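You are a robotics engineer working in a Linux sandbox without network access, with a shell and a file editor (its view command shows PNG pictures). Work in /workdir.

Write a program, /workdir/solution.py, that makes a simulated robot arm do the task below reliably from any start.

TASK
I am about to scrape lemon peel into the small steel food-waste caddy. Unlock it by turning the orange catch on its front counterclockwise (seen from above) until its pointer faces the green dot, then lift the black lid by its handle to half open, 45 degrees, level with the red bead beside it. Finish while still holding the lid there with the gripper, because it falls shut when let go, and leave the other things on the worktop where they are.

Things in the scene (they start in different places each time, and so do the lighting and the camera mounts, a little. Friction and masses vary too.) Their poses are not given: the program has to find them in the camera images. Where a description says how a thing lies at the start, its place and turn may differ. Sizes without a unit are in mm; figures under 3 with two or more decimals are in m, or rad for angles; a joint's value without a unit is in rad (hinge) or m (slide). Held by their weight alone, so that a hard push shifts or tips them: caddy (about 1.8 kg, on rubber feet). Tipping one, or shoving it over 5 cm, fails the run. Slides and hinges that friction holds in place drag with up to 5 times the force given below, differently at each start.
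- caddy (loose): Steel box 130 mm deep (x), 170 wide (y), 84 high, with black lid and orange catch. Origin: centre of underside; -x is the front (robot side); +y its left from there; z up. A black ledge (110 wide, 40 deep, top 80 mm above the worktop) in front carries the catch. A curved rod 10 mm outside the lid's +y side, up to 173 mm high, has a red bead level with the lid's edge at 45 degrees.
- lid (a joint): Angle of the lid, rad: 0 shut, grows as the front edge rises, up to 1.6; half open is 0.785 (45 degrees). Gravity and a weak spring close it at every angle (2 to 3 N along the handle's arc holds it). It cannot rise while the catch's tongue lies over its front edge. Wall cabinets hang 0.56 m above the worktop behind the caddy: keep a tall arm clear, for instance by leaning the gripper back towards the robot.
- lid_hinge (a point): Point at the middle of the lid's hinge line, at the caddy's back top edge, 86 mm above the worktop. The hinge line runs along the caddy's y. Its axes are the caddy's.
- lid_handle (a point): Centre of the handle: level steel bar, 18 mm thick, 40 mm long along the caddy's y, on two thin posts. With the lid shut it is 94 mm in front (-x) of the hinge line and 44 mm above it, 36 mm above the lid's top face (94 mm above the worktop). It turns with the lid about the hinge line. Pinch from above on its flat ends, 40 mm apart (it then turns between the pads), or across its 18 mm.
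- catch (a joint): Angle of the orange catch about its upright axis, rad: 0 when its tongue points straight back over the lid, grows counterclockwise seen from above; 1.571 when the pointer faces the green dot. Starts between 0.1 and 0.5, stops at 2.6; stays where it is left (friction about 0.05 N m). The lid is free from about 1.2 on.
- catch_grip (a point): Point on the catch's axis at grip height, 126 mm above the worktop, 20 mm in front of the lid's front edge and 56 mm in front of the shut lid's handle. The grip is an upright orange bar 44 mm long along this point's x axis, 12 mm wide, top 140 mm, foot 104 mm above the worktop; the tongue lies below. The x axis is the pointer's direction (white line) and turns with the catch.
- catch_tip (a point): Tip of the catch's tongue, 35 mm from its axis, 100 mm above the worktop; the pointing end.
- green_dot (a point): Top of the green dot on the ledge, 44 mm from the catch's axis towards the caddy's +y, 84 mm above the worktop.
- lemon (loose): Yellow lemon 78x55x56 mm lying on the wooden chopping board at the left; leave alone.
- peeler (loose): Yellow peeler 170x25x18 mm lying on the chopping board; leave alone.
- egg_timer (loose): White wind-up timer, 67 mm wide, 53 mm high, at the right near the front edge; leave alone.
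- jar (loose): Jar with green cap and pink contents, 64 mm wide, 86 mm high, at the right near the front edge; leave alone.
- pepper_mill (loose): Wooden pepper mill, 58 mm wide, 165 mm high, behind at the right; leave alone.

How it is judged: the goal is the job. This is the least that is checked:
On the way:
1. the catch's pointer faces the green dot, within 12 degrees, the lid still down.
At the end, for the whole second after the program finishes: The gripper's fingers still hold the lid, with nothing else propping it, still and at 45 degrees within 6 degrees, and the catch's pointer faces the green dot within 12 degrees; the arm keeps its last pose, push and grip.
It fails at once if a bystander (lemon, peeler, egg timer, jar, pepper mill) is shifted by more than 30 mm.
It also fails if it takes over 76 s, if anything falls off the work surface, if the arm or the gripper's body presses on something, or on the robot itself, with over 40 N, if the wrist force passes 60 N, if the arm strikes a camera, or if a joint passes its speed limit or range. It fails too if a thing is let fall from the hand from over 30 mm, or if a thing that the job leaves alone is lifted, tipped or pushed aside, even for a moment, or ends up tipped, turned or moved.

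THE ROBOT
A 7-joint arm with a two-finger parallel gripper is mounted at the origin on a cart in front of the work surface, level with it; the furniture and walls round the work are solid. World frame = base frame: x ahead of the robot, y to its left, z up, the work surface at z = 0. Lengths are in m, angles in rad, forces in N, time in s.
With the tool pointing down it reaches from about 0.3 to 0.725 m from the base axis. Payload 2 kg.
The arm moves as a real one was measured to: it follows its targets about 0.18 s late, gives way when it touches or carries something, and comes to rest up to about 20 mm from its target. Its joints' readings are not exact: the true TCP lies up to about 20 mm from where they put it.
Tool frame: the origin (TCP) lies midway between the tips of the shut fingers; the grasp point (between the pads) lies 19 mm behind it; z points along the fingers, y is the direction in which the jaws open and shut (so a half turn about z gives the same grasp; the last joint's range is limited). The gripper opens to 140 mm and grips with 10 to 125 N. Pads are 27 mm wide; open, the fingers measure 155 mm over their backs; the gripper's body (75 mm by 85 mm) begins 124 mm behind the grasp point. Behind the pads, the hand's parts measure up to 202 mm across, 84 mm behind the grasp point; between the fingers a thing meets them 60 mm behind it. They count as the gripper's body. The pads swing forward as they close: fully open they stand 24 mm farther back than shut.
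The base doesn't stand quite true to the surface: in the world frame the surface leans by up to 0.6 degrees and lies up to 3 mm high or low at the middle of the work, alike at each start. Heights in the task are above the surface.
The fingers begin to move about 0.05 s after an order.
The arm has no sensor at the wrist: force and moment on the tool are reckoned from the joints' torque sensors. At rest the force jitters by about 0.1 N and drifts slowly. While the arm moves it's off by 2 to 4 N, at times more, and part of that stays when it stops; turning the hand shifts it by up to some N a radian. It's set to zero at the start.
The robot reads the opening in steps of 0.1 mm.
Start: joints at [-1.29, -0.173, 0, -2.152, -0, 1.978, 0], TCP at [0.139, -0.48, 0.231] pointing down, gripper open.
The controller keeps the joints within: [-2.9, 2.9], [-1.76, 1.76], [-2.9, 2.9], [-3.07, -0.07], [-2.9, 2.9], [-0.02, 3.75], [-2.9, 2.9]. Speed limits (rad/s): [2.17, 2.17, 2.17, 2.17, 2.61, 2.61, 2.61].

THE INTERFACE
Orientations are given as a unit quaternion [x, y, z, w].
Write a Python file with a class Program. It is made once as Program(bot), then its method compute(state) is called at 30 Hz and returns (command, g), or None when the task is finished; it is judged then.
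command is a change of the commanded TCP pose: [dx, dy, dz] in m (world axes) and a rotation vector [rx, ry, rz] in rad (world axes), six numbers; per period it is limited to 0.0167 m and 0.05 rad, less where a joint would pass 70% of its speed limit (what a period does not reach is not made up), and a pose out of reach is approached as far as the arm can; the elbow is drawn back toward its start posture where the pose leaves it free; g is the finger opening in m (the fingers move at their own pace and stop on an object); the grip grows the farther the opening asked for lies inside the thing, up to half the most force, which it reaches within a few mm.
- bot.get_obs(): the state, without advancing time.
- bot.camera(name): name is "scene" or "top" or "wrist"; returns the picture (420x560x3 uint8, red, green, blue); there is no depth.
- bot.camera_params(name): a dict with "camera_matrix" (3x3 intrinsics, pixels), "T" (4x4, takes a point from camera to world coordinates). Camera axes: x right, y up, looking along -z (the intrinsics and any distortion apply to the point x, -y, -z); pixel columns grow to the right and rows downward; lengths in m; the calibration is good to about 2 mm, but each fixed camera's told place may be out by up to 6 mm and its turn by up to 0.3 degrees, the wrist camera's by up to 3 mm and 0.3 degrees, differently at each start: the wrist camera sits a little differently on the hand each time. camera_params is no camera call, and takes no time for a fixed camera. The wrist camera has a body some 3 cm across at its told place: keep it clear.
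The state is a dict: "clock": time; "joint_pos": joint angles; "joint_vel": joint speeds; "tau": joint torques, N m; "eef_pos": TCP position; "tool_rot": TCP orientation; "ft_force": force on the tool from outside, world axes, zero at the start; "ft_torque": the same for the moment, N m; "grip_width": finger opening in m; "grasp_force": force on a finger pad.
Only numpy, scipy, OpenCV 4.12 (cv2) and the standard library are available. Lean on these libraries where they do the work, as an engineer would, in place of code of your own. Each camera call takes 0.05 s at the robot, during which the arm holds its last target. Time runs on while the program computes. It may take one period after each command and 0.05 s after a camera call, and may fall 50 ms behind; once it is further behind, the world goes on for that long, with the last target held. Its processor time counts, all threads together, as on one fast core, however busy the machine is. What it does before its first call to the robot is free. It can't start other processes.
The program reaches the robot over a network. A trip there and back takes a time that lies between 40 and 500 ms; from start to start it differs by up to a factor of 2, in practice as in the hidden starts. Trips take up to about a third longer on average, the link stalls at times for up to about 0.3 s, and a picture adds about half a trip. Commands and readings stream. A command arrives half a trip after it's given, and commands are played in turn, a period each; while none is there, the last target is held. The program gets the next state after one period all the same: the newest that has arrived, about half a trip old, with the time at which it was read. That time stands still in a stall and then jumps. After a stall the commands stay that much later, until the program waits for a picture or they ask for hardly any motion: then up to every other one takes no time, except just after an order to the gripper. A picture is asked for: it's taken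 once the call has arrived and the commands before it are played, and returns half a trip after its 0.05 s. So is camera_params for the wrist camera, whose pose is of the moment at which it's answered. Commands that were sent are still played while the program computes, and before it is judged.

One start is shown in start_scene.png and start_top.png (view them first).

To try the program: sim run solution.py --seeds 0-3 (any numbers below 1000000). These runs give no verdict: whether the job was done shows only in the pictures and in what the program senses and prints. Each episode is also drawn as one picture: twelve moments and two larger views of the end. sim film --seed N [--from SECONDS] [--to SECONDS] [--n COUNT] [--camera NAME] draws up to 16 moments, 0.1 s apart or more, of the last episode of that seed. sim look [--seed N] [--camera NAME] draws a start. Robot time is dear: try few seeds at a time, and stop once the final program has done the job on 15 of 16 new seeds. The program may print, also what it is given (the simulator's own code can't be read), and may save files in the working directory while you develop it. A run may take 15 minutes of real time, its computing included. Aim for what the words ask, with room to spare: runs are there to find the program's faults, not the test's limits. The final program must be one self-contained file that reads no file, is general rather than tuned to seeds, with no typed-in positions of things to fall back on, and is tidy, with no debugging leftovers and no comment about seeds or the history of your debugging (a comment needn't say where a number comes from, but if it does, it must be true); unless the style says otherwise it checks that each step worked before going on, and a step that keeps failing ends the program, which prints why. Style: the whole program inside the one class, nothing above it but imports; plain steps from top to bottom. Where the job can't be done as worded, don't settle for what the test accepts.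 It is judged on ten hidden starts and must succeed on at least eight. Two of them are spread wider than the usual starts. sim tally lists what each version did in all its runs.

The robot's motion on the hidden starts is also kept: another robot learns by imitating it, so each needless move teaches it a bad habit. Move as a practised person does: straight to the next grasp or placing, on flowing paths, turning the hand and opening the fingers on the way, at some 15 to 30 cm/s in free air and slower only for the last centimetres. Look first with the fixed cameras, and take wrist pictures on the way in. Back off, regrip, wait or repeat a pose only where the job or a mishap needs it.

View /workdir/start_scene.png

View /workdir/start_top.png

```bash
cd /workdir; ls -la; sim --help; sim run --help; sim look --help; sim film --help; python3 -V; nproc
```

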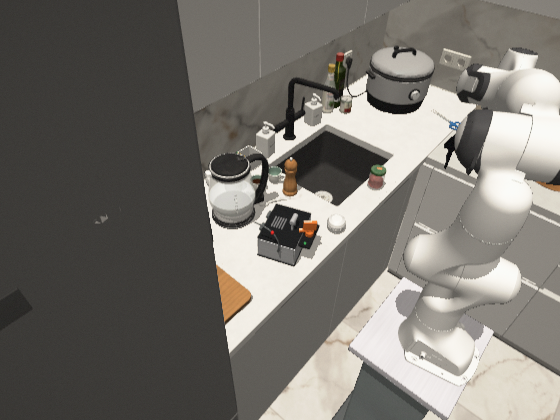

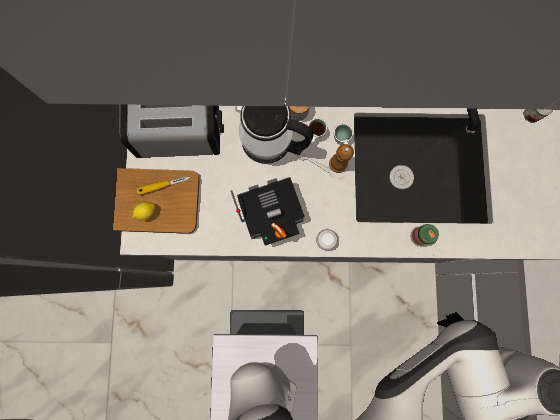

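```text
total 596
drwxr-xr-x  3 agent agent   4096 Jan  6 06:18 .
drwxr-xr-x 23 root  root    4096 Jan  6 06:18 ..
drwxr-xr-x  2 agent agent   4096 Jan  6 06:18 pics
-rw-r--r--  1 agent agent 324818 Jan  1  1970 start_scene.png
-rw-r--r--  1 agent agent 269979 Jan  1  1970 start_top.png
usage: sim [-h] {run,look,film,tally} ...

positional arguments:
  {run,look,film,tally}

options:
  -h, --help            show this help message and exit
usage: sim run [-h] [--seeds SEEDS] [--film] program

positional arguments:
  program

options:
  -h, --help     show this help message and exit
  --seeds SEEDS
  --film
usage: sim look [-h] [--seed SEED] [--camera CAMERA]

options:
  -h, --help       show this help message and exit
  --seed SEED
  --camera CAMERA
usage: sim film [-h] [--seed SEED] [--from START] [--to STOP] [--n N]
                [--camera CAMERA]

options:
  -h, --help       show this help message and exit
  --seed SEED
  --from START
  --to STOP
  --n N
  --camera CAMERA
Python 3.13.15
4
```

```bash
cd /workdir; for s in 0 1 2; do for c in top scene wrist; do sim look --seed $s --camera $c; done; done; ls -la pics; sim tally; python3 -c "import cv2, scipy, numpy; print(cv2.__version__, scipy.__version__, numpy.__version__)"; pip list 2>/dev/null
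```

```text
picture: /workdir/pics/look_1.png
picture: /workdir/pics/look_2.png
picture: /workdir/pics/look_3.png
picture: /workdir/pics/look_4.png
picture: /workdir/pics/look_5.png
picture: /workdir/pics/look_6.png
picture: /workdir/pics/look_7.png
picture: /workdir/pics/look_8.png
picture: /workdir/pics/look_9.png
total 2764
drwxr-xr-x 2 agent agent   4096 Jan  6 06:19 .
drwxr-xr-x 3 agent agent   4096 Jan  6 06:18 ..
-rw-r--r-- 1 agent agent 264905 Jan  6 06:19 look_1.png
-rw-r--r-- 1 agent agent 317771 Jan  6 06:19 look_2.png
-rw-r--r-- 1 agent agent 347810 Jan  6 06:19 look_3.png
-rw-r--r-- 1 agent agent 269101 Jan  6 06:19 look_4.png
-rw-r--r-- 1 agent agent 319097 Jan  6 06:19 look_5.png
-rw-r--r-- 1 agent agent 340867 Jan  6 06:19 look_6.png
-rw-r--r-- 1 agent agent 270622 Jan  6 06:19 look_7.png
-rw-r--r-- 1 agent agent 329844 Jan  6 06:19 look_8.png
-rw-r--r-- 1 agent agent 348104 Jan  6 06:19 look_9.png
no runs yet
4.12.0 1.16.1 2.3.5
```

```bash
cd /workdir; python3 -c "
import cv2,numpy as np
r=[np.hstack([cv2.imread(f'pics/look_{3*s+c+1}.png') for c in range(3)]) for s in range(3)]
cv2.imwrite('m.png',np.vstack(r))
a=cv2.imread('start_top.png')[160:260,215:345]
b=cv2.imread('start_scene.png')[180:280,230:360]
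cv2.imwrite('z.png',cv2.resize(np.hstack([a,b]),None,fx=6,fy=6,interpolation=cv2.INTER_CUBIC))
"
```

View /workdir/m.png

View /workdir/z.png

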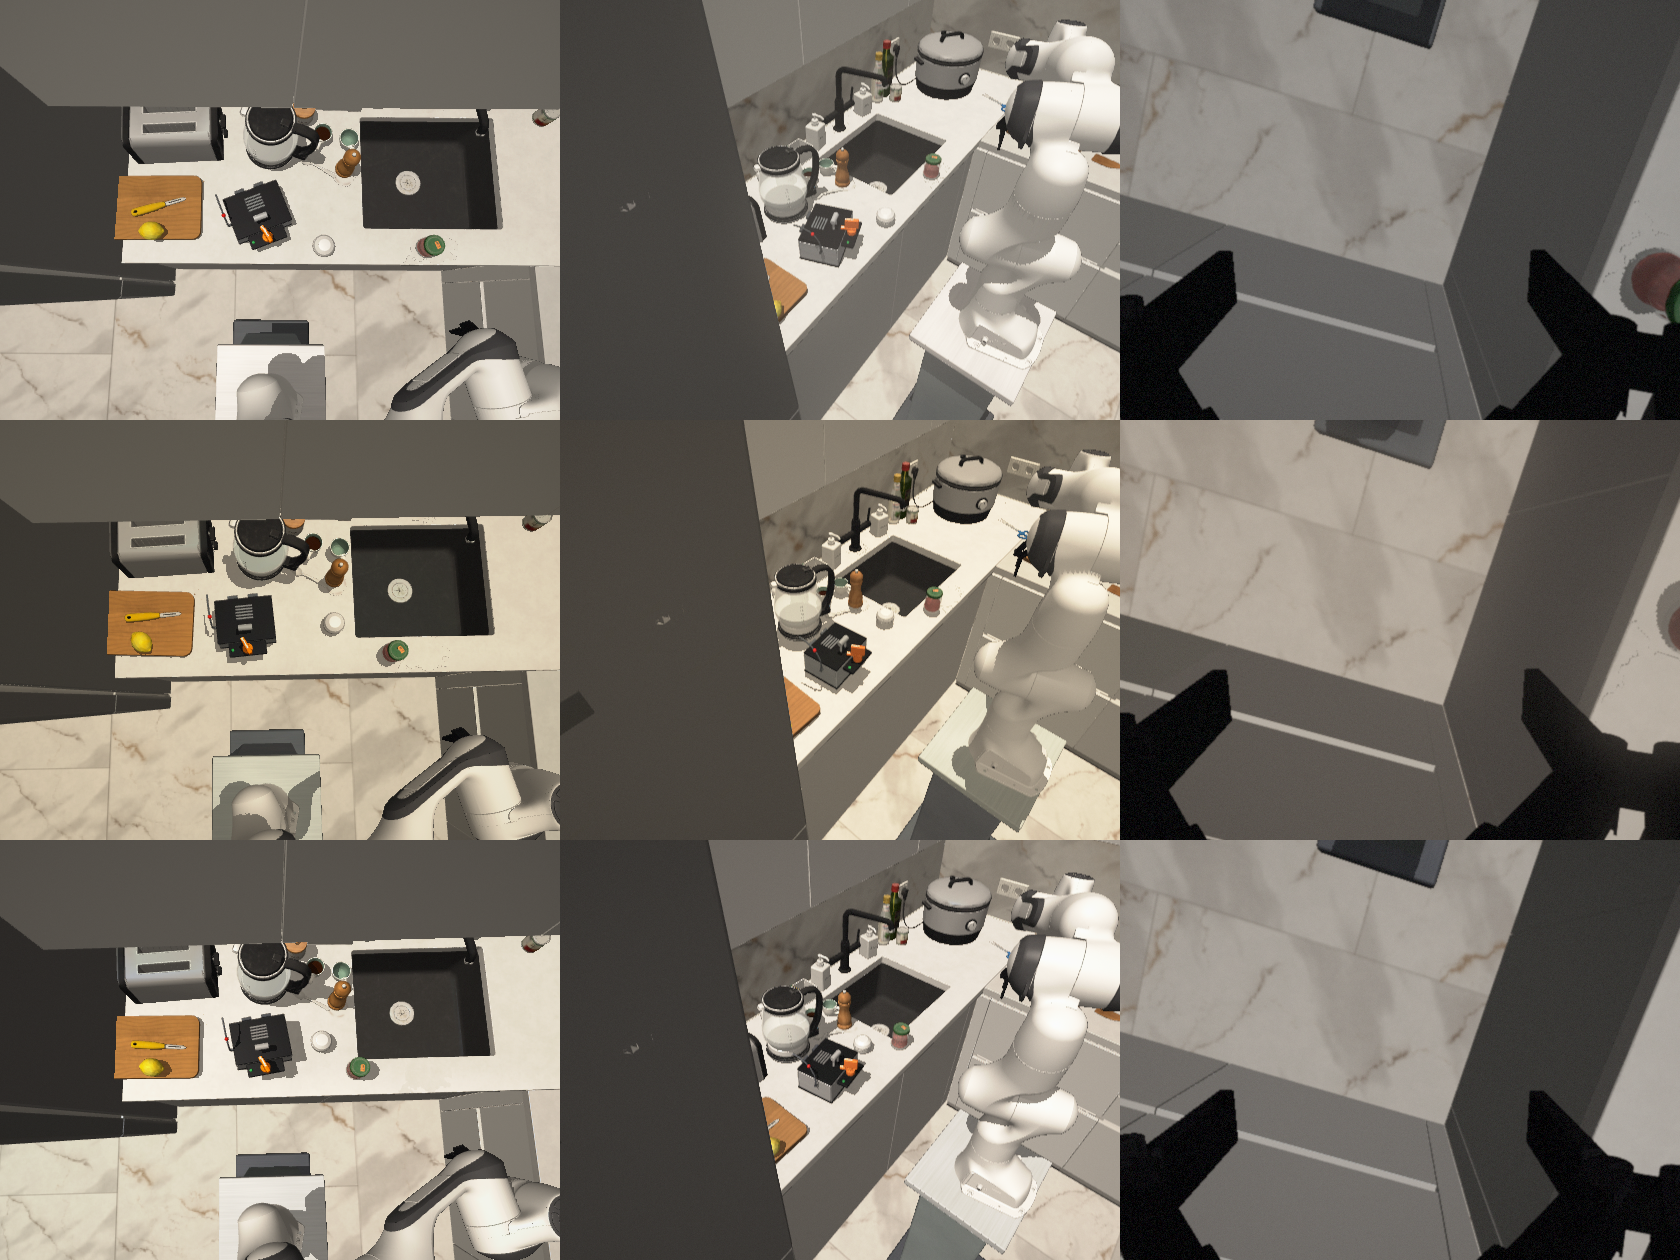

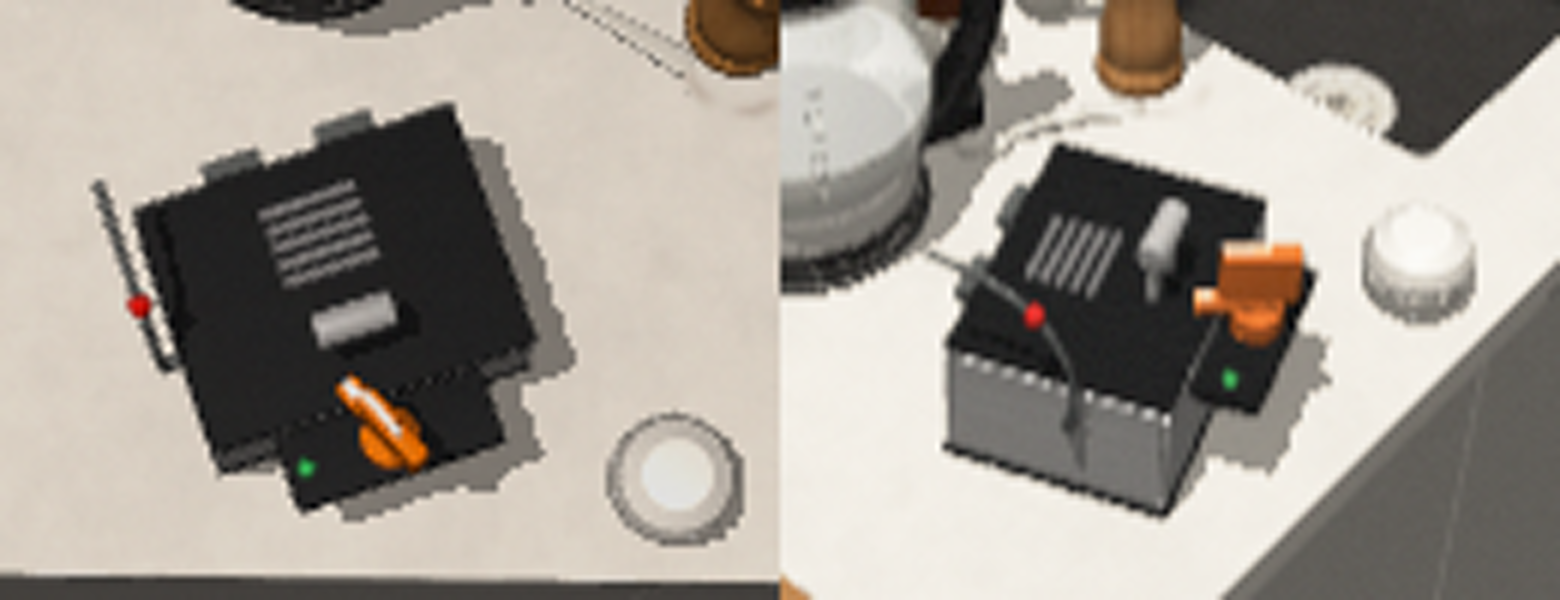

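```bash
cd /workdir; mkdir -p dev; cat > dev/probe0.py <<'E'
import numpy as np, pickle, time
from scipy.spatial.transform import Rotation as R
np.set_printoptions(precision=4, suppress=True, linewidth=150)
class Program:
    def __init__(s, bot):
        s.bot=bot; s.n=0
    def compute(s, st):
        b=s.bot
        if s.n==0:
            print(st)
            d={}
            for c in ('top','scene','wrist'):
                t0=b.get_obs()['clock']; im=b.camera(c); t1=b.get_obs()['clock']; p=b.camera_params(c); t2=b.get_obs()['clock']
                print(c,t0,t1,t2,p); d[c]=(im,p)
            o=b.get_obs(); d['obs']=o
            H=np.eye(4); H[:3,:3]=R.from_quat(o['tool_rot']).as_matrix(); H[:3,3]=o['eef_pos']
            print(H); print(np.linalg.inv(H)@d['wrist'][1]['T'])
            pickle.dump(d,open('/workdir/dev/p0_%d.pkl'%int(time.time()*1000),'wb'))
        s.n+=1
        print(st['clock'],st['eef_pos'])
        if s.n>6: return None
        return np.zeros(6),0.14
E
sim run dev/probe0.py --seeds 0-1; ls dev
```

```text
seed 0: ran (3.06 s)
  peaks (forces smoothed over 0.04 s; joint_speed as a share of its limit): {'wrist_N': 0.06, 'joint_speed': 0.0}
  printed:
    {'clock': 0.0, 'joint_pos': array([-1.29  , -0.1676,  0.    , -2.1511, -0.    ,  1.9785,  0.    ]), 'joint_vel': array([-0.0034, -0.0011, -0.0031, -0.0001,  0.002 ,  0.0061,  0.    ]), 'tau': array([ -0.0023, -26.3874,  -0.1995,  24.2864,   0.6544,   2.6437,  -0.0275]), 'eef_pos': array([ 0.1385, -0.4802,  0.2286]), 'tool_rot': array([ 0.7991, -0.6012, -0.002 , -0.0015]), 'ft_force': array([0., 0., 0.]), 'ft_torque': array([-0.0014, -0.0009, -0.0021]), 'grasp_force': 0.0, 'grip_width': 0.139932}
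    top 0.0 0.2667 0.2667 {'camera_matrix': array([[450.7335,   0.    , 271.5123],
           [  0.    , 450.7335, 200.5652],
           [  0.    ,   0.    ,   1.    ]]), 'T': array([[ 0.0026,  0.9811, -0.1933,  0.3142],
           [-1.    ,  0.0023, -0.0017, -0.0027],
           [-0.0012,  0.1933,  0.9811,  1.3936],
           [ 0.    ,  0.    ,  0.    ,  1.    ]])}
    scene 0.2667 0.675 0.675 {'camera_matrix': array([[414.759 ,   0.    , 279.5242],
           [  0.    , 414.759 , 209.9788],
           [  0.    ,   0.    ,   1.    ]]), 'T': array([[-0.7876,  0.4288, -0.4426, -0.0684],
           [-0.6159, -0.5711,  0.5427,  0.7079],
           [-0.0201,  0.7   ,  0.7138,  1.0698],
           [ 0.    ,  0.    ,  0.    ,  1.    ]])}
    wrist 0.675 1.0917 1.3083 {'camera_matrix': array([[441.9589,   0.    , 284.7362],
           [  0.    , 441.9589, 212.929 ],
           [  0.    ,   0.    ,   1.    ]]), 'T': array([[ 0.9608, -0.2706, -0.06  ,  0.1292],
           [ 0.2772,  0.9371,  0.2122, -0.4051],
           [-0.0012, -0.2205,  0.9754,  0.4533],
           [ 0.    ,  0.    ,  0.    ,  1.    ]])}
    [[ 0.2771 -0.9608 -0.0014  0.1385]
     [-0.9608 -0.2771  0.0047 -0.4802]
     [-0.0049 -0.     -1.      0.2286]
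     [ 0.      0.      0.      1.    ]]
    [[-0.0001 -0.9743 -0.2253 -0.0758]
     [-1.      0.0003 -0.0011 -0.0119]
     [ 0.0012  0.2253 -0.9743 -0.2244]
     [ 0.      0.      0.      1.    ]]
    0.0 [ 0.1385 -0.4802  0.2286]
    1.325 [ 0.1385 -0.4802  0.2286]
    1.3833 [ 0.1385 -0.4802  0.2286]
    1.4 [ 0.1385 -0.4802  0.2286]
    1.4417 [ 0.1385 -0.4802  0.2286]
    1.4667 [ 0.1385 -0.4802  0.2286]
    1.4917 [ 0.1385 -0.4802  0.2286]
seed 1: ran (3.11 s)
  peaks (forces smoothed over 0.04 s; joint_speed as a share of its limit): {'wrist_N': 0.06, 'joint_speed': 0.0}
  printed:
    {'clock': 0.0, 'joint_pos': array([-1.29  , -0.1676,  0.    , -2.1511,  0.    ,  1.9785, -0.    ]), 'joint_vel': array([-0.0029,  0.0002,  0.0036,  0.0029,  0.0024,  0.0034,  0.001 ]), 'tau': array([ -0.0016, -26.3823,  -0.197 ,  24.2926,   0.6591,   2.6457,  -0.0275]), 'eef_pos': array([ 0.1385, -0.4802,  0.2286]), 'tool_rot': array([ 0.7991, -0.6012, -0.002 , -0.0015]), 'ft_force': array([0., 0., 0.]), 'ft_torque': array([ 0.0021, -0.0047,  0.0014]), 'grasp_force': 0.0, 'grip_width': 0.139932}
    top 0.0 0.275 0.275 {'camera_matrix': array([[450.7335,   0.    , 271.5123],
           [  0.    , 450.7335, 200.5652],
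           [  0.    ,   0.    ,   1.    ]]), 'T': array([[-0.019 ,  0.9854, -0.1692,  0.314 ],
           [-0.9998, -0.0188,  0.0031, -0.0133],
           [-0.0001,  0.1692,  0.9856,  1.3891],
           [ 0.    ,  0.    ,  0.    ,  1.    ]])}
    scene 0.275 0.7 0.7 {'camera_matrix': array([[414.759 ,   0.    , 279.5242],
           [  0.    , 414.759 , 209.9788],
           [  0.    ,   0.    ,   1.    ]]), 'T': array([[-0.7577,  0.4619, -0.4609, -0.0522],
           [-0.6525, -0.5428,  0.5287,  0.7263],
           [-0.0059,  0.7014,  0.7127,  1.0725],
           [ 0.    ,  0.    ,  0.    ,  1.    ]])}
    wrist 0.7 1.1 1.3417 {'camera_matrix': array([[441.9589,   0.    , 284.7362],
           [  0.    , 441.9589, 212.929 ],
           [  0.    ,   0.    ,   1.    ]]), 'T': array([[ 0.9608, -0.2706, -0.06  ,  0.1292],
           [ 0.2772,  0.9371,  0.2122, -0.4051],
           [-0.0012, -0.2205,  0.9754,  0.4533],
           [ 0.    ,  0.    ,  0.    ,  1.    ]])}
    [[ 0.2771 -0.9608 -0.0014  0.1385]
     [-0.9608 -0.2771  0.0048 -0.4802]
     [-0.0049  0.     -1.      0.2286]
     [ 0.      0.      0.      1.    ]]
    [[-0.0001 -0.9743 -0.2253 -0.0758]
     [-1.      0.0004 -0.0011 -0.0119]
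     [ 0.0012  0.2253 -0.9743 -0.2244]
     [ 0.      0.      0.      1.    ]]
    0.0 [ 0.1385 -0.4802  0.2286]
    1.375 [ 0.1385 -0.4802  0.2286]
    1.4083 [ 0.1385 -0.4802  0.2286]
    1.4333 [ 0.1385 -0.4802  0.2286]
    1.4667 [ 0.1385 -0.4802  0.2286]
    1.4667 [ 0.1385 -0.4802  0.2286]
    1.5417 [ 0.1385 -0.4802  0.2286]
seed 0 drawn, picture: /workdir/pics/film_2_0.png
seed 1 drawn, picture: /workdir/pics/film_2_1.png
2 run
p0_1799216419428.pkl
p0_1799216419881.pkl
probe0.py
```

```bash
cd /workdir; mkdir -p dev/top; for s in $(seq 100 129); do p=$(sim look --seed $s --camera top | awk '{print $2}'); cp $p dev/top/$s.png; done; python3 -c "
import cv2,numpy as np,glob
f=sorted(glob.glob('dev/top/*.png'))
ims=[cv2.resize(cv2.imread(x)[130:280,190:360],None,fx=1.7,fy=1.7,interpolation=cv2.INTER_CUBIC) for x in f]
cv2.imwrite('m.png',np.vstack([np.hstack(ims[i*6:i*6+6]) for i in range(5)]))
"; sim tally
```

View /workdir/m.png

```text
version 1, dev/probe0.py: 2 runs, on seeds 0-1; peak wrist force 0 N, highest fall 0 mm, largest shift of a thing to be left alone 0 mm
The program as it stands hasn't run.
```

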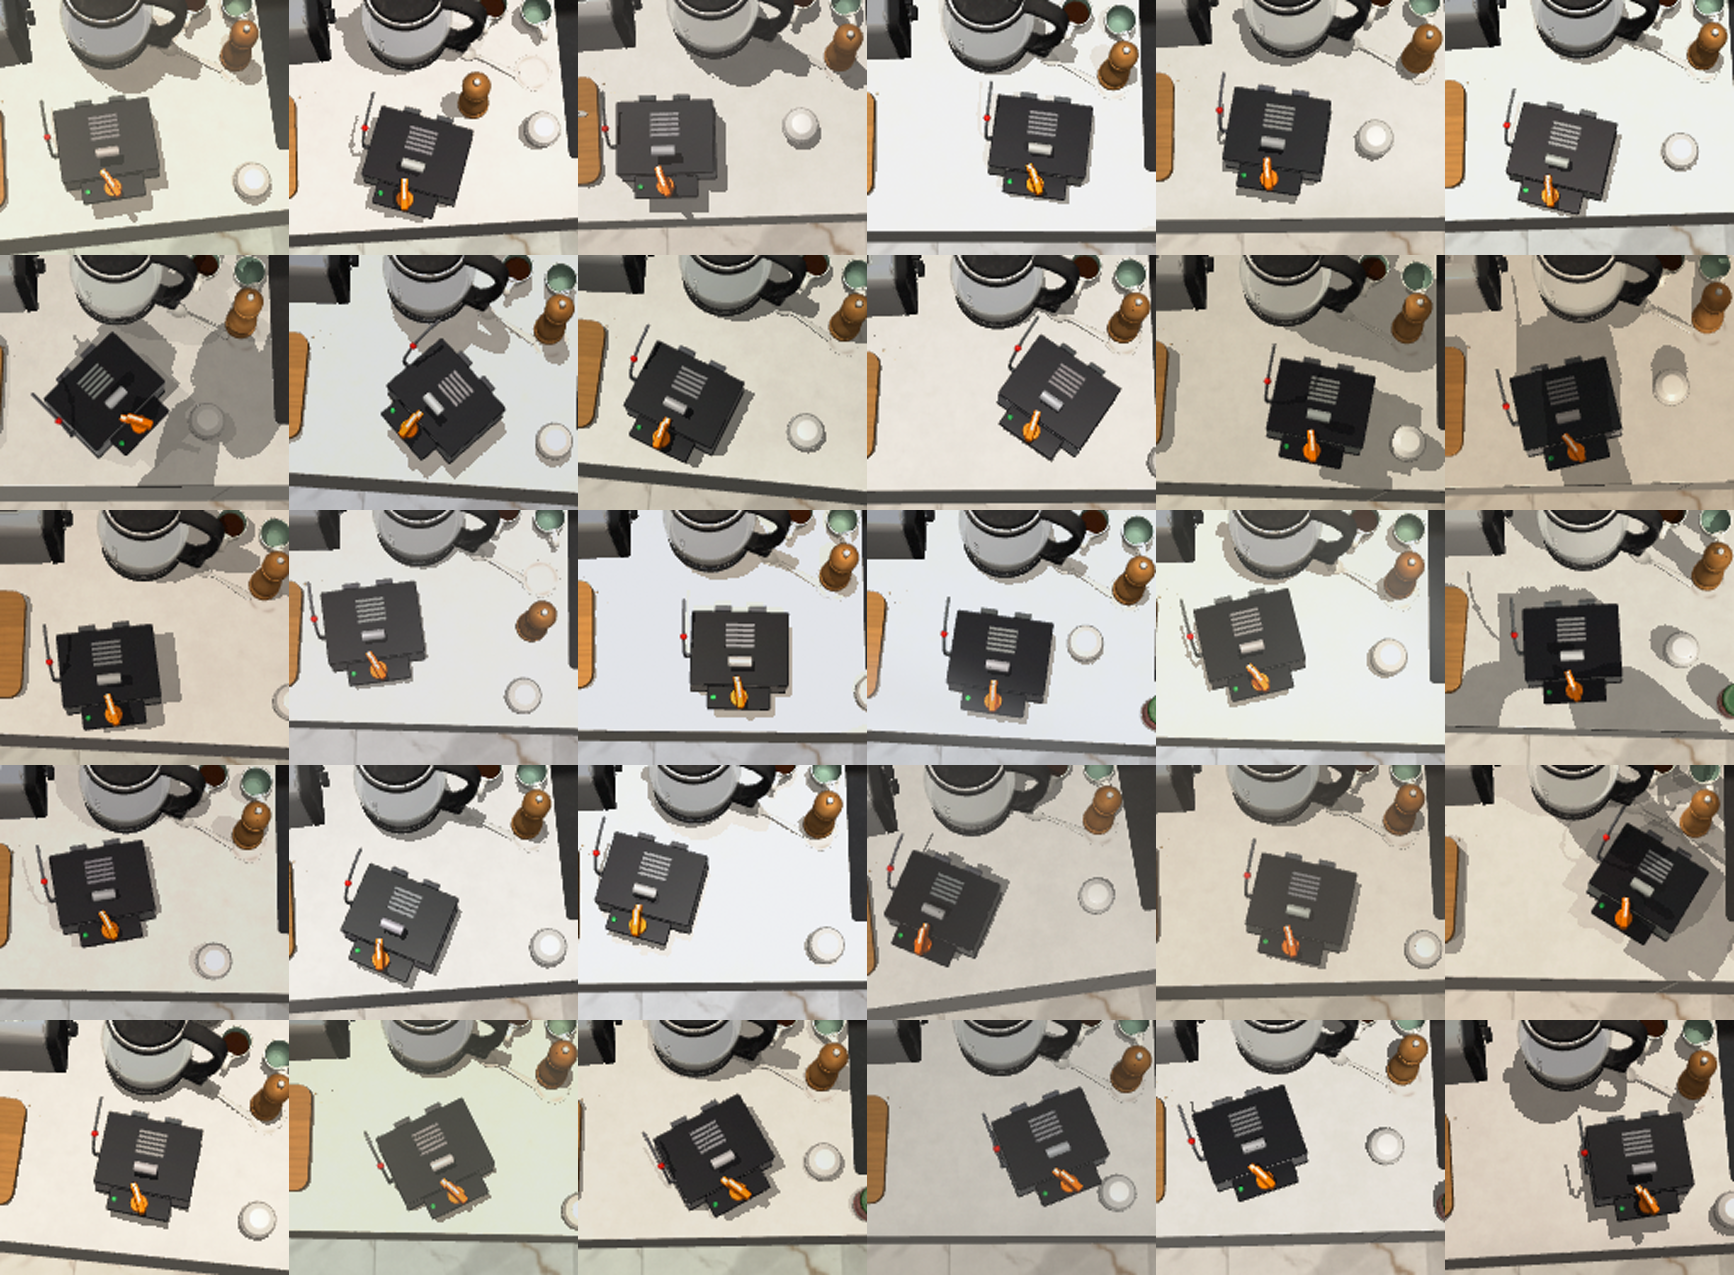

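```bash
cd /workdir; cat > dev/t1.py <<'E'
import cv2,numpy as np,glob,pickle,itertools
np.set_printoptions(precision=4, suppress=True, linewidth=150)
def blobs(mask,w):
    n,l,st,c=cv2.connectedComponentsWithStats(mask.astype(np.uint8))
    return [(c[i],st[i,4],w[l==i].max()) for i in range(1,n)]
def ray(p,uv):
    K,T=p['camera_matrix'],p['T']
    d=T[:3,:3]@np.array([(uv[0]-K[0,2])/K[0,0],-(uv[1]-K[1,2])/K[1,1],-1]); return T[:3,3],d/np.linalg.norm(d)
def feats(im):
    f=im.astype(float); r,g,b=f[...,0],f[...,1],f[...,2]
    G=g-np.maximum(r,b); Rr=r-np.maximum(g,b)*2
    return blobs(G>25,G),blobs(Rr>30,Rr)
for f in sorted(glob.glob('dev/p0*.pkl')):
    d=pickle.load(open(f,'rb'))
    for c in ('top','scene'):
        g,r=feats(d[c][0]); print(c,'G',g,'\n  R',r)
for f in sorted(glob.glob('dev/top/*.png')):
    im=cv2.imread(f)[...,::-1]; hsv=cv2.cvtColor(np.ascontiguousarray(im),cv2.COLOR_RGB2HSV)
    g,r=feats(im[150:270,190:360])
    out=[]
    for c,a,m in g+r:
        u,v=np.round(c).astype(int)+[190,150]
        out.append((int(a),int(m),hsv[v,u].tolist()))
    print(f,out)
E
python3 dev/t1.py
```

```text
top G [(array([346., 140.]), np.int32(1), np.float64(26.0)), (array([349.2857, 141.5714]), np.int32(7), np.float64(27.0)), (array([433.5381, 245.0711]), np.int32(197), np.float64(41.0)), (array([438.    , 236.3333]), np.int32(3), np.float64(30.0)), (array([253., 242.]), np.int32(9), np.float64(89.0))] 
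  R [(array([538.5   , 121.9286]), np.int32(14), np.float64(43.0)), (array([223., 215.]), np.int32(9), np.float64(155.0))]
scene G [(array([376., 155.]), np.int32(1), np.float64(26.0)), (array([373.1071, 158.9286]), np.int32(28), np.float64(32.0)), (array([287.5, 242. ]), np.int32(6), np.float64(72.0))] 
  R [(array([324.    ,  46.6667]), np.int32(3), np.float64(39.0)), (array([327.,  47.]), np.int32(1), np.float64(39.0)), (array([252.1111, 233.3333]), np.int32(9), np.float64(85.0))]
top G [(array([397.4528, 230.1887]), np.int32(159), np.float64(39.0)), (array([232.125, 229.875]), np.int32(8), np.float64(97.0)), (array([407. , 232.5]), np.int32(2), np.float64(29.0)), (array([395., 238.]), np.int32(1), np.float64(27.0))] 
  R [(array([527.8571, 106.2857]), np.int32(7), np.float64(34.0)), (array([531.5, 108. ]), np.int32(2), np.float64(33.0)), (array([209.25  , 196.3333]), np.int32(12), np.float64(172.0))]
scene G [(array([374.1905, 172.6905]), np.int32(42), np.float64(35.0)), (array([374.5, 168. ]), np.int32(2), np.float64(28.0)), (array([377., 168.]), np.int32(1), np.float64(27.0)), (array([289., 247.]), np.int32(9), np.float64(91.0))] 
  R [(array([345.0333,  47.6333]), np.int32(30), np.float64(55.0)), (array([353.5 , 100.25]), np.int32(4), np.float64(38.0)), (array([254.2308, 229.8462]), np.int32(13), np.float64(127.0))]
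dev/top/100.png [(8, 98, [64, 133, 211]), (8, 72, [2, 179, 236])]
dev/top/101.png [(8, 106, [67, 169, 184]), (8, 176, [1, 227, 235])]
dev/top/102.png [(7, 85, [66, 141, 185]), (9, 90, [2, 190, 220])]
dev/top/103.png [(10, 112, [68, 183, 209]), (9, 178, [2, 204, 241])]
dev/top/104.png [(8, 86, [68, 169, 167]), (10, 151, [1, 206, 231])]
dev/top/105.png [(9, 112, [66, 154, 227]), (10, 174, [2, 185, 238])]
dev/top/106.png [(8, 88, [67, 196, 146]), (9, 163, [1, 224, 215])]
dev/top/107.png [(2, 27, [61, 41, 168]), (1, 26, [60, 40, 165]), (8, 100, [68, 178, 189]), (9, 162, [1, 231, 209])]
dev/top/108.png [(7, 83, [67, 167, 162]), (11, 172, [1, 241, 214])]
dev/top/109.png [(8, 85, [67, 159, 180]), (9, 162, [2, 211, 237])]
dev/top/110.png [(7, 81, [67, 189, 142]), (10, 164, [2, 233, 206])]
dev/top/111.png [(7, 71, [68, 181, 90]), (11, 165, [2, 236, 225])]
dev/top/112.png [(9, 88, [67, 184, 159]), (10, 158, [1, 228, 224])]
dev/top/113.png [(8, 80, [67, 133, 197]), (8, 113, [1, 199, 227])]
dev/top/114.png [(10, 115, [67, 163, 224]), (9, 164, [2, 224, 228])]
dev/top/115.png [(9, 95, [66, 139, 219]), (39, 47, [48, 63, 145]), (8, 170, [2, 214, 228])]
dev/top/116.png [(8, 91, [65, 140, 189]), (10, 110, [2, 190, 237])]
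dev/top/117.png [(62, 40, [58, 89, 112]), (7, 62, [67, 184, 112]), (10, 167, [1, 228, 216])]
dev/top/118.png [(9, 92, [68, 181, 173]), (11, 165, [1, 220, 220])]
dev/top/119.png [(9, 100, [67, 157, 213]), (10, 174, [1, 209, 244])]
dev/top/120.png [(8, 106, [67, 162, 215]), (10, 180, [2, 199, 238])]
dev/top/121.png [(7, 86, [66, 160, 169]), (8, 113, [1, 199, 219])]
dev/top/122.png [(7, 74, [63, 124, 161]), (6, 73, [2, 177, 225])]
dev/top/123.png [(8, 84, [67, 192, 145]), (12, 173, [2, 225, 242])]
dev/top/124.png [(36, 29, [58, 44, 181]), (9, 106, [66, 161, 212]), (9, 170, [2, 215, 242])]
dev/top/125.png [(7, 82, [65, 132, 180]), (7, 84, [2, 179, 222])]
dev/top/126.png [(19, 39, [56, 87, 114]), (8, 86, [67, 178, 162]), (12, 167, [2, 243, 213])]
dev/top/127.png [(9, 76, [66, 153, 158]), (8, 107, [1, 199, 215])]
dev/top/128.png [(8, 102, [67, 176, 193]), (10, 166, [2, 213, 237])]
dev/top/129.png [(8, 81, [67, 173, 155]), (12, 148, [2, 243, 188])]
```

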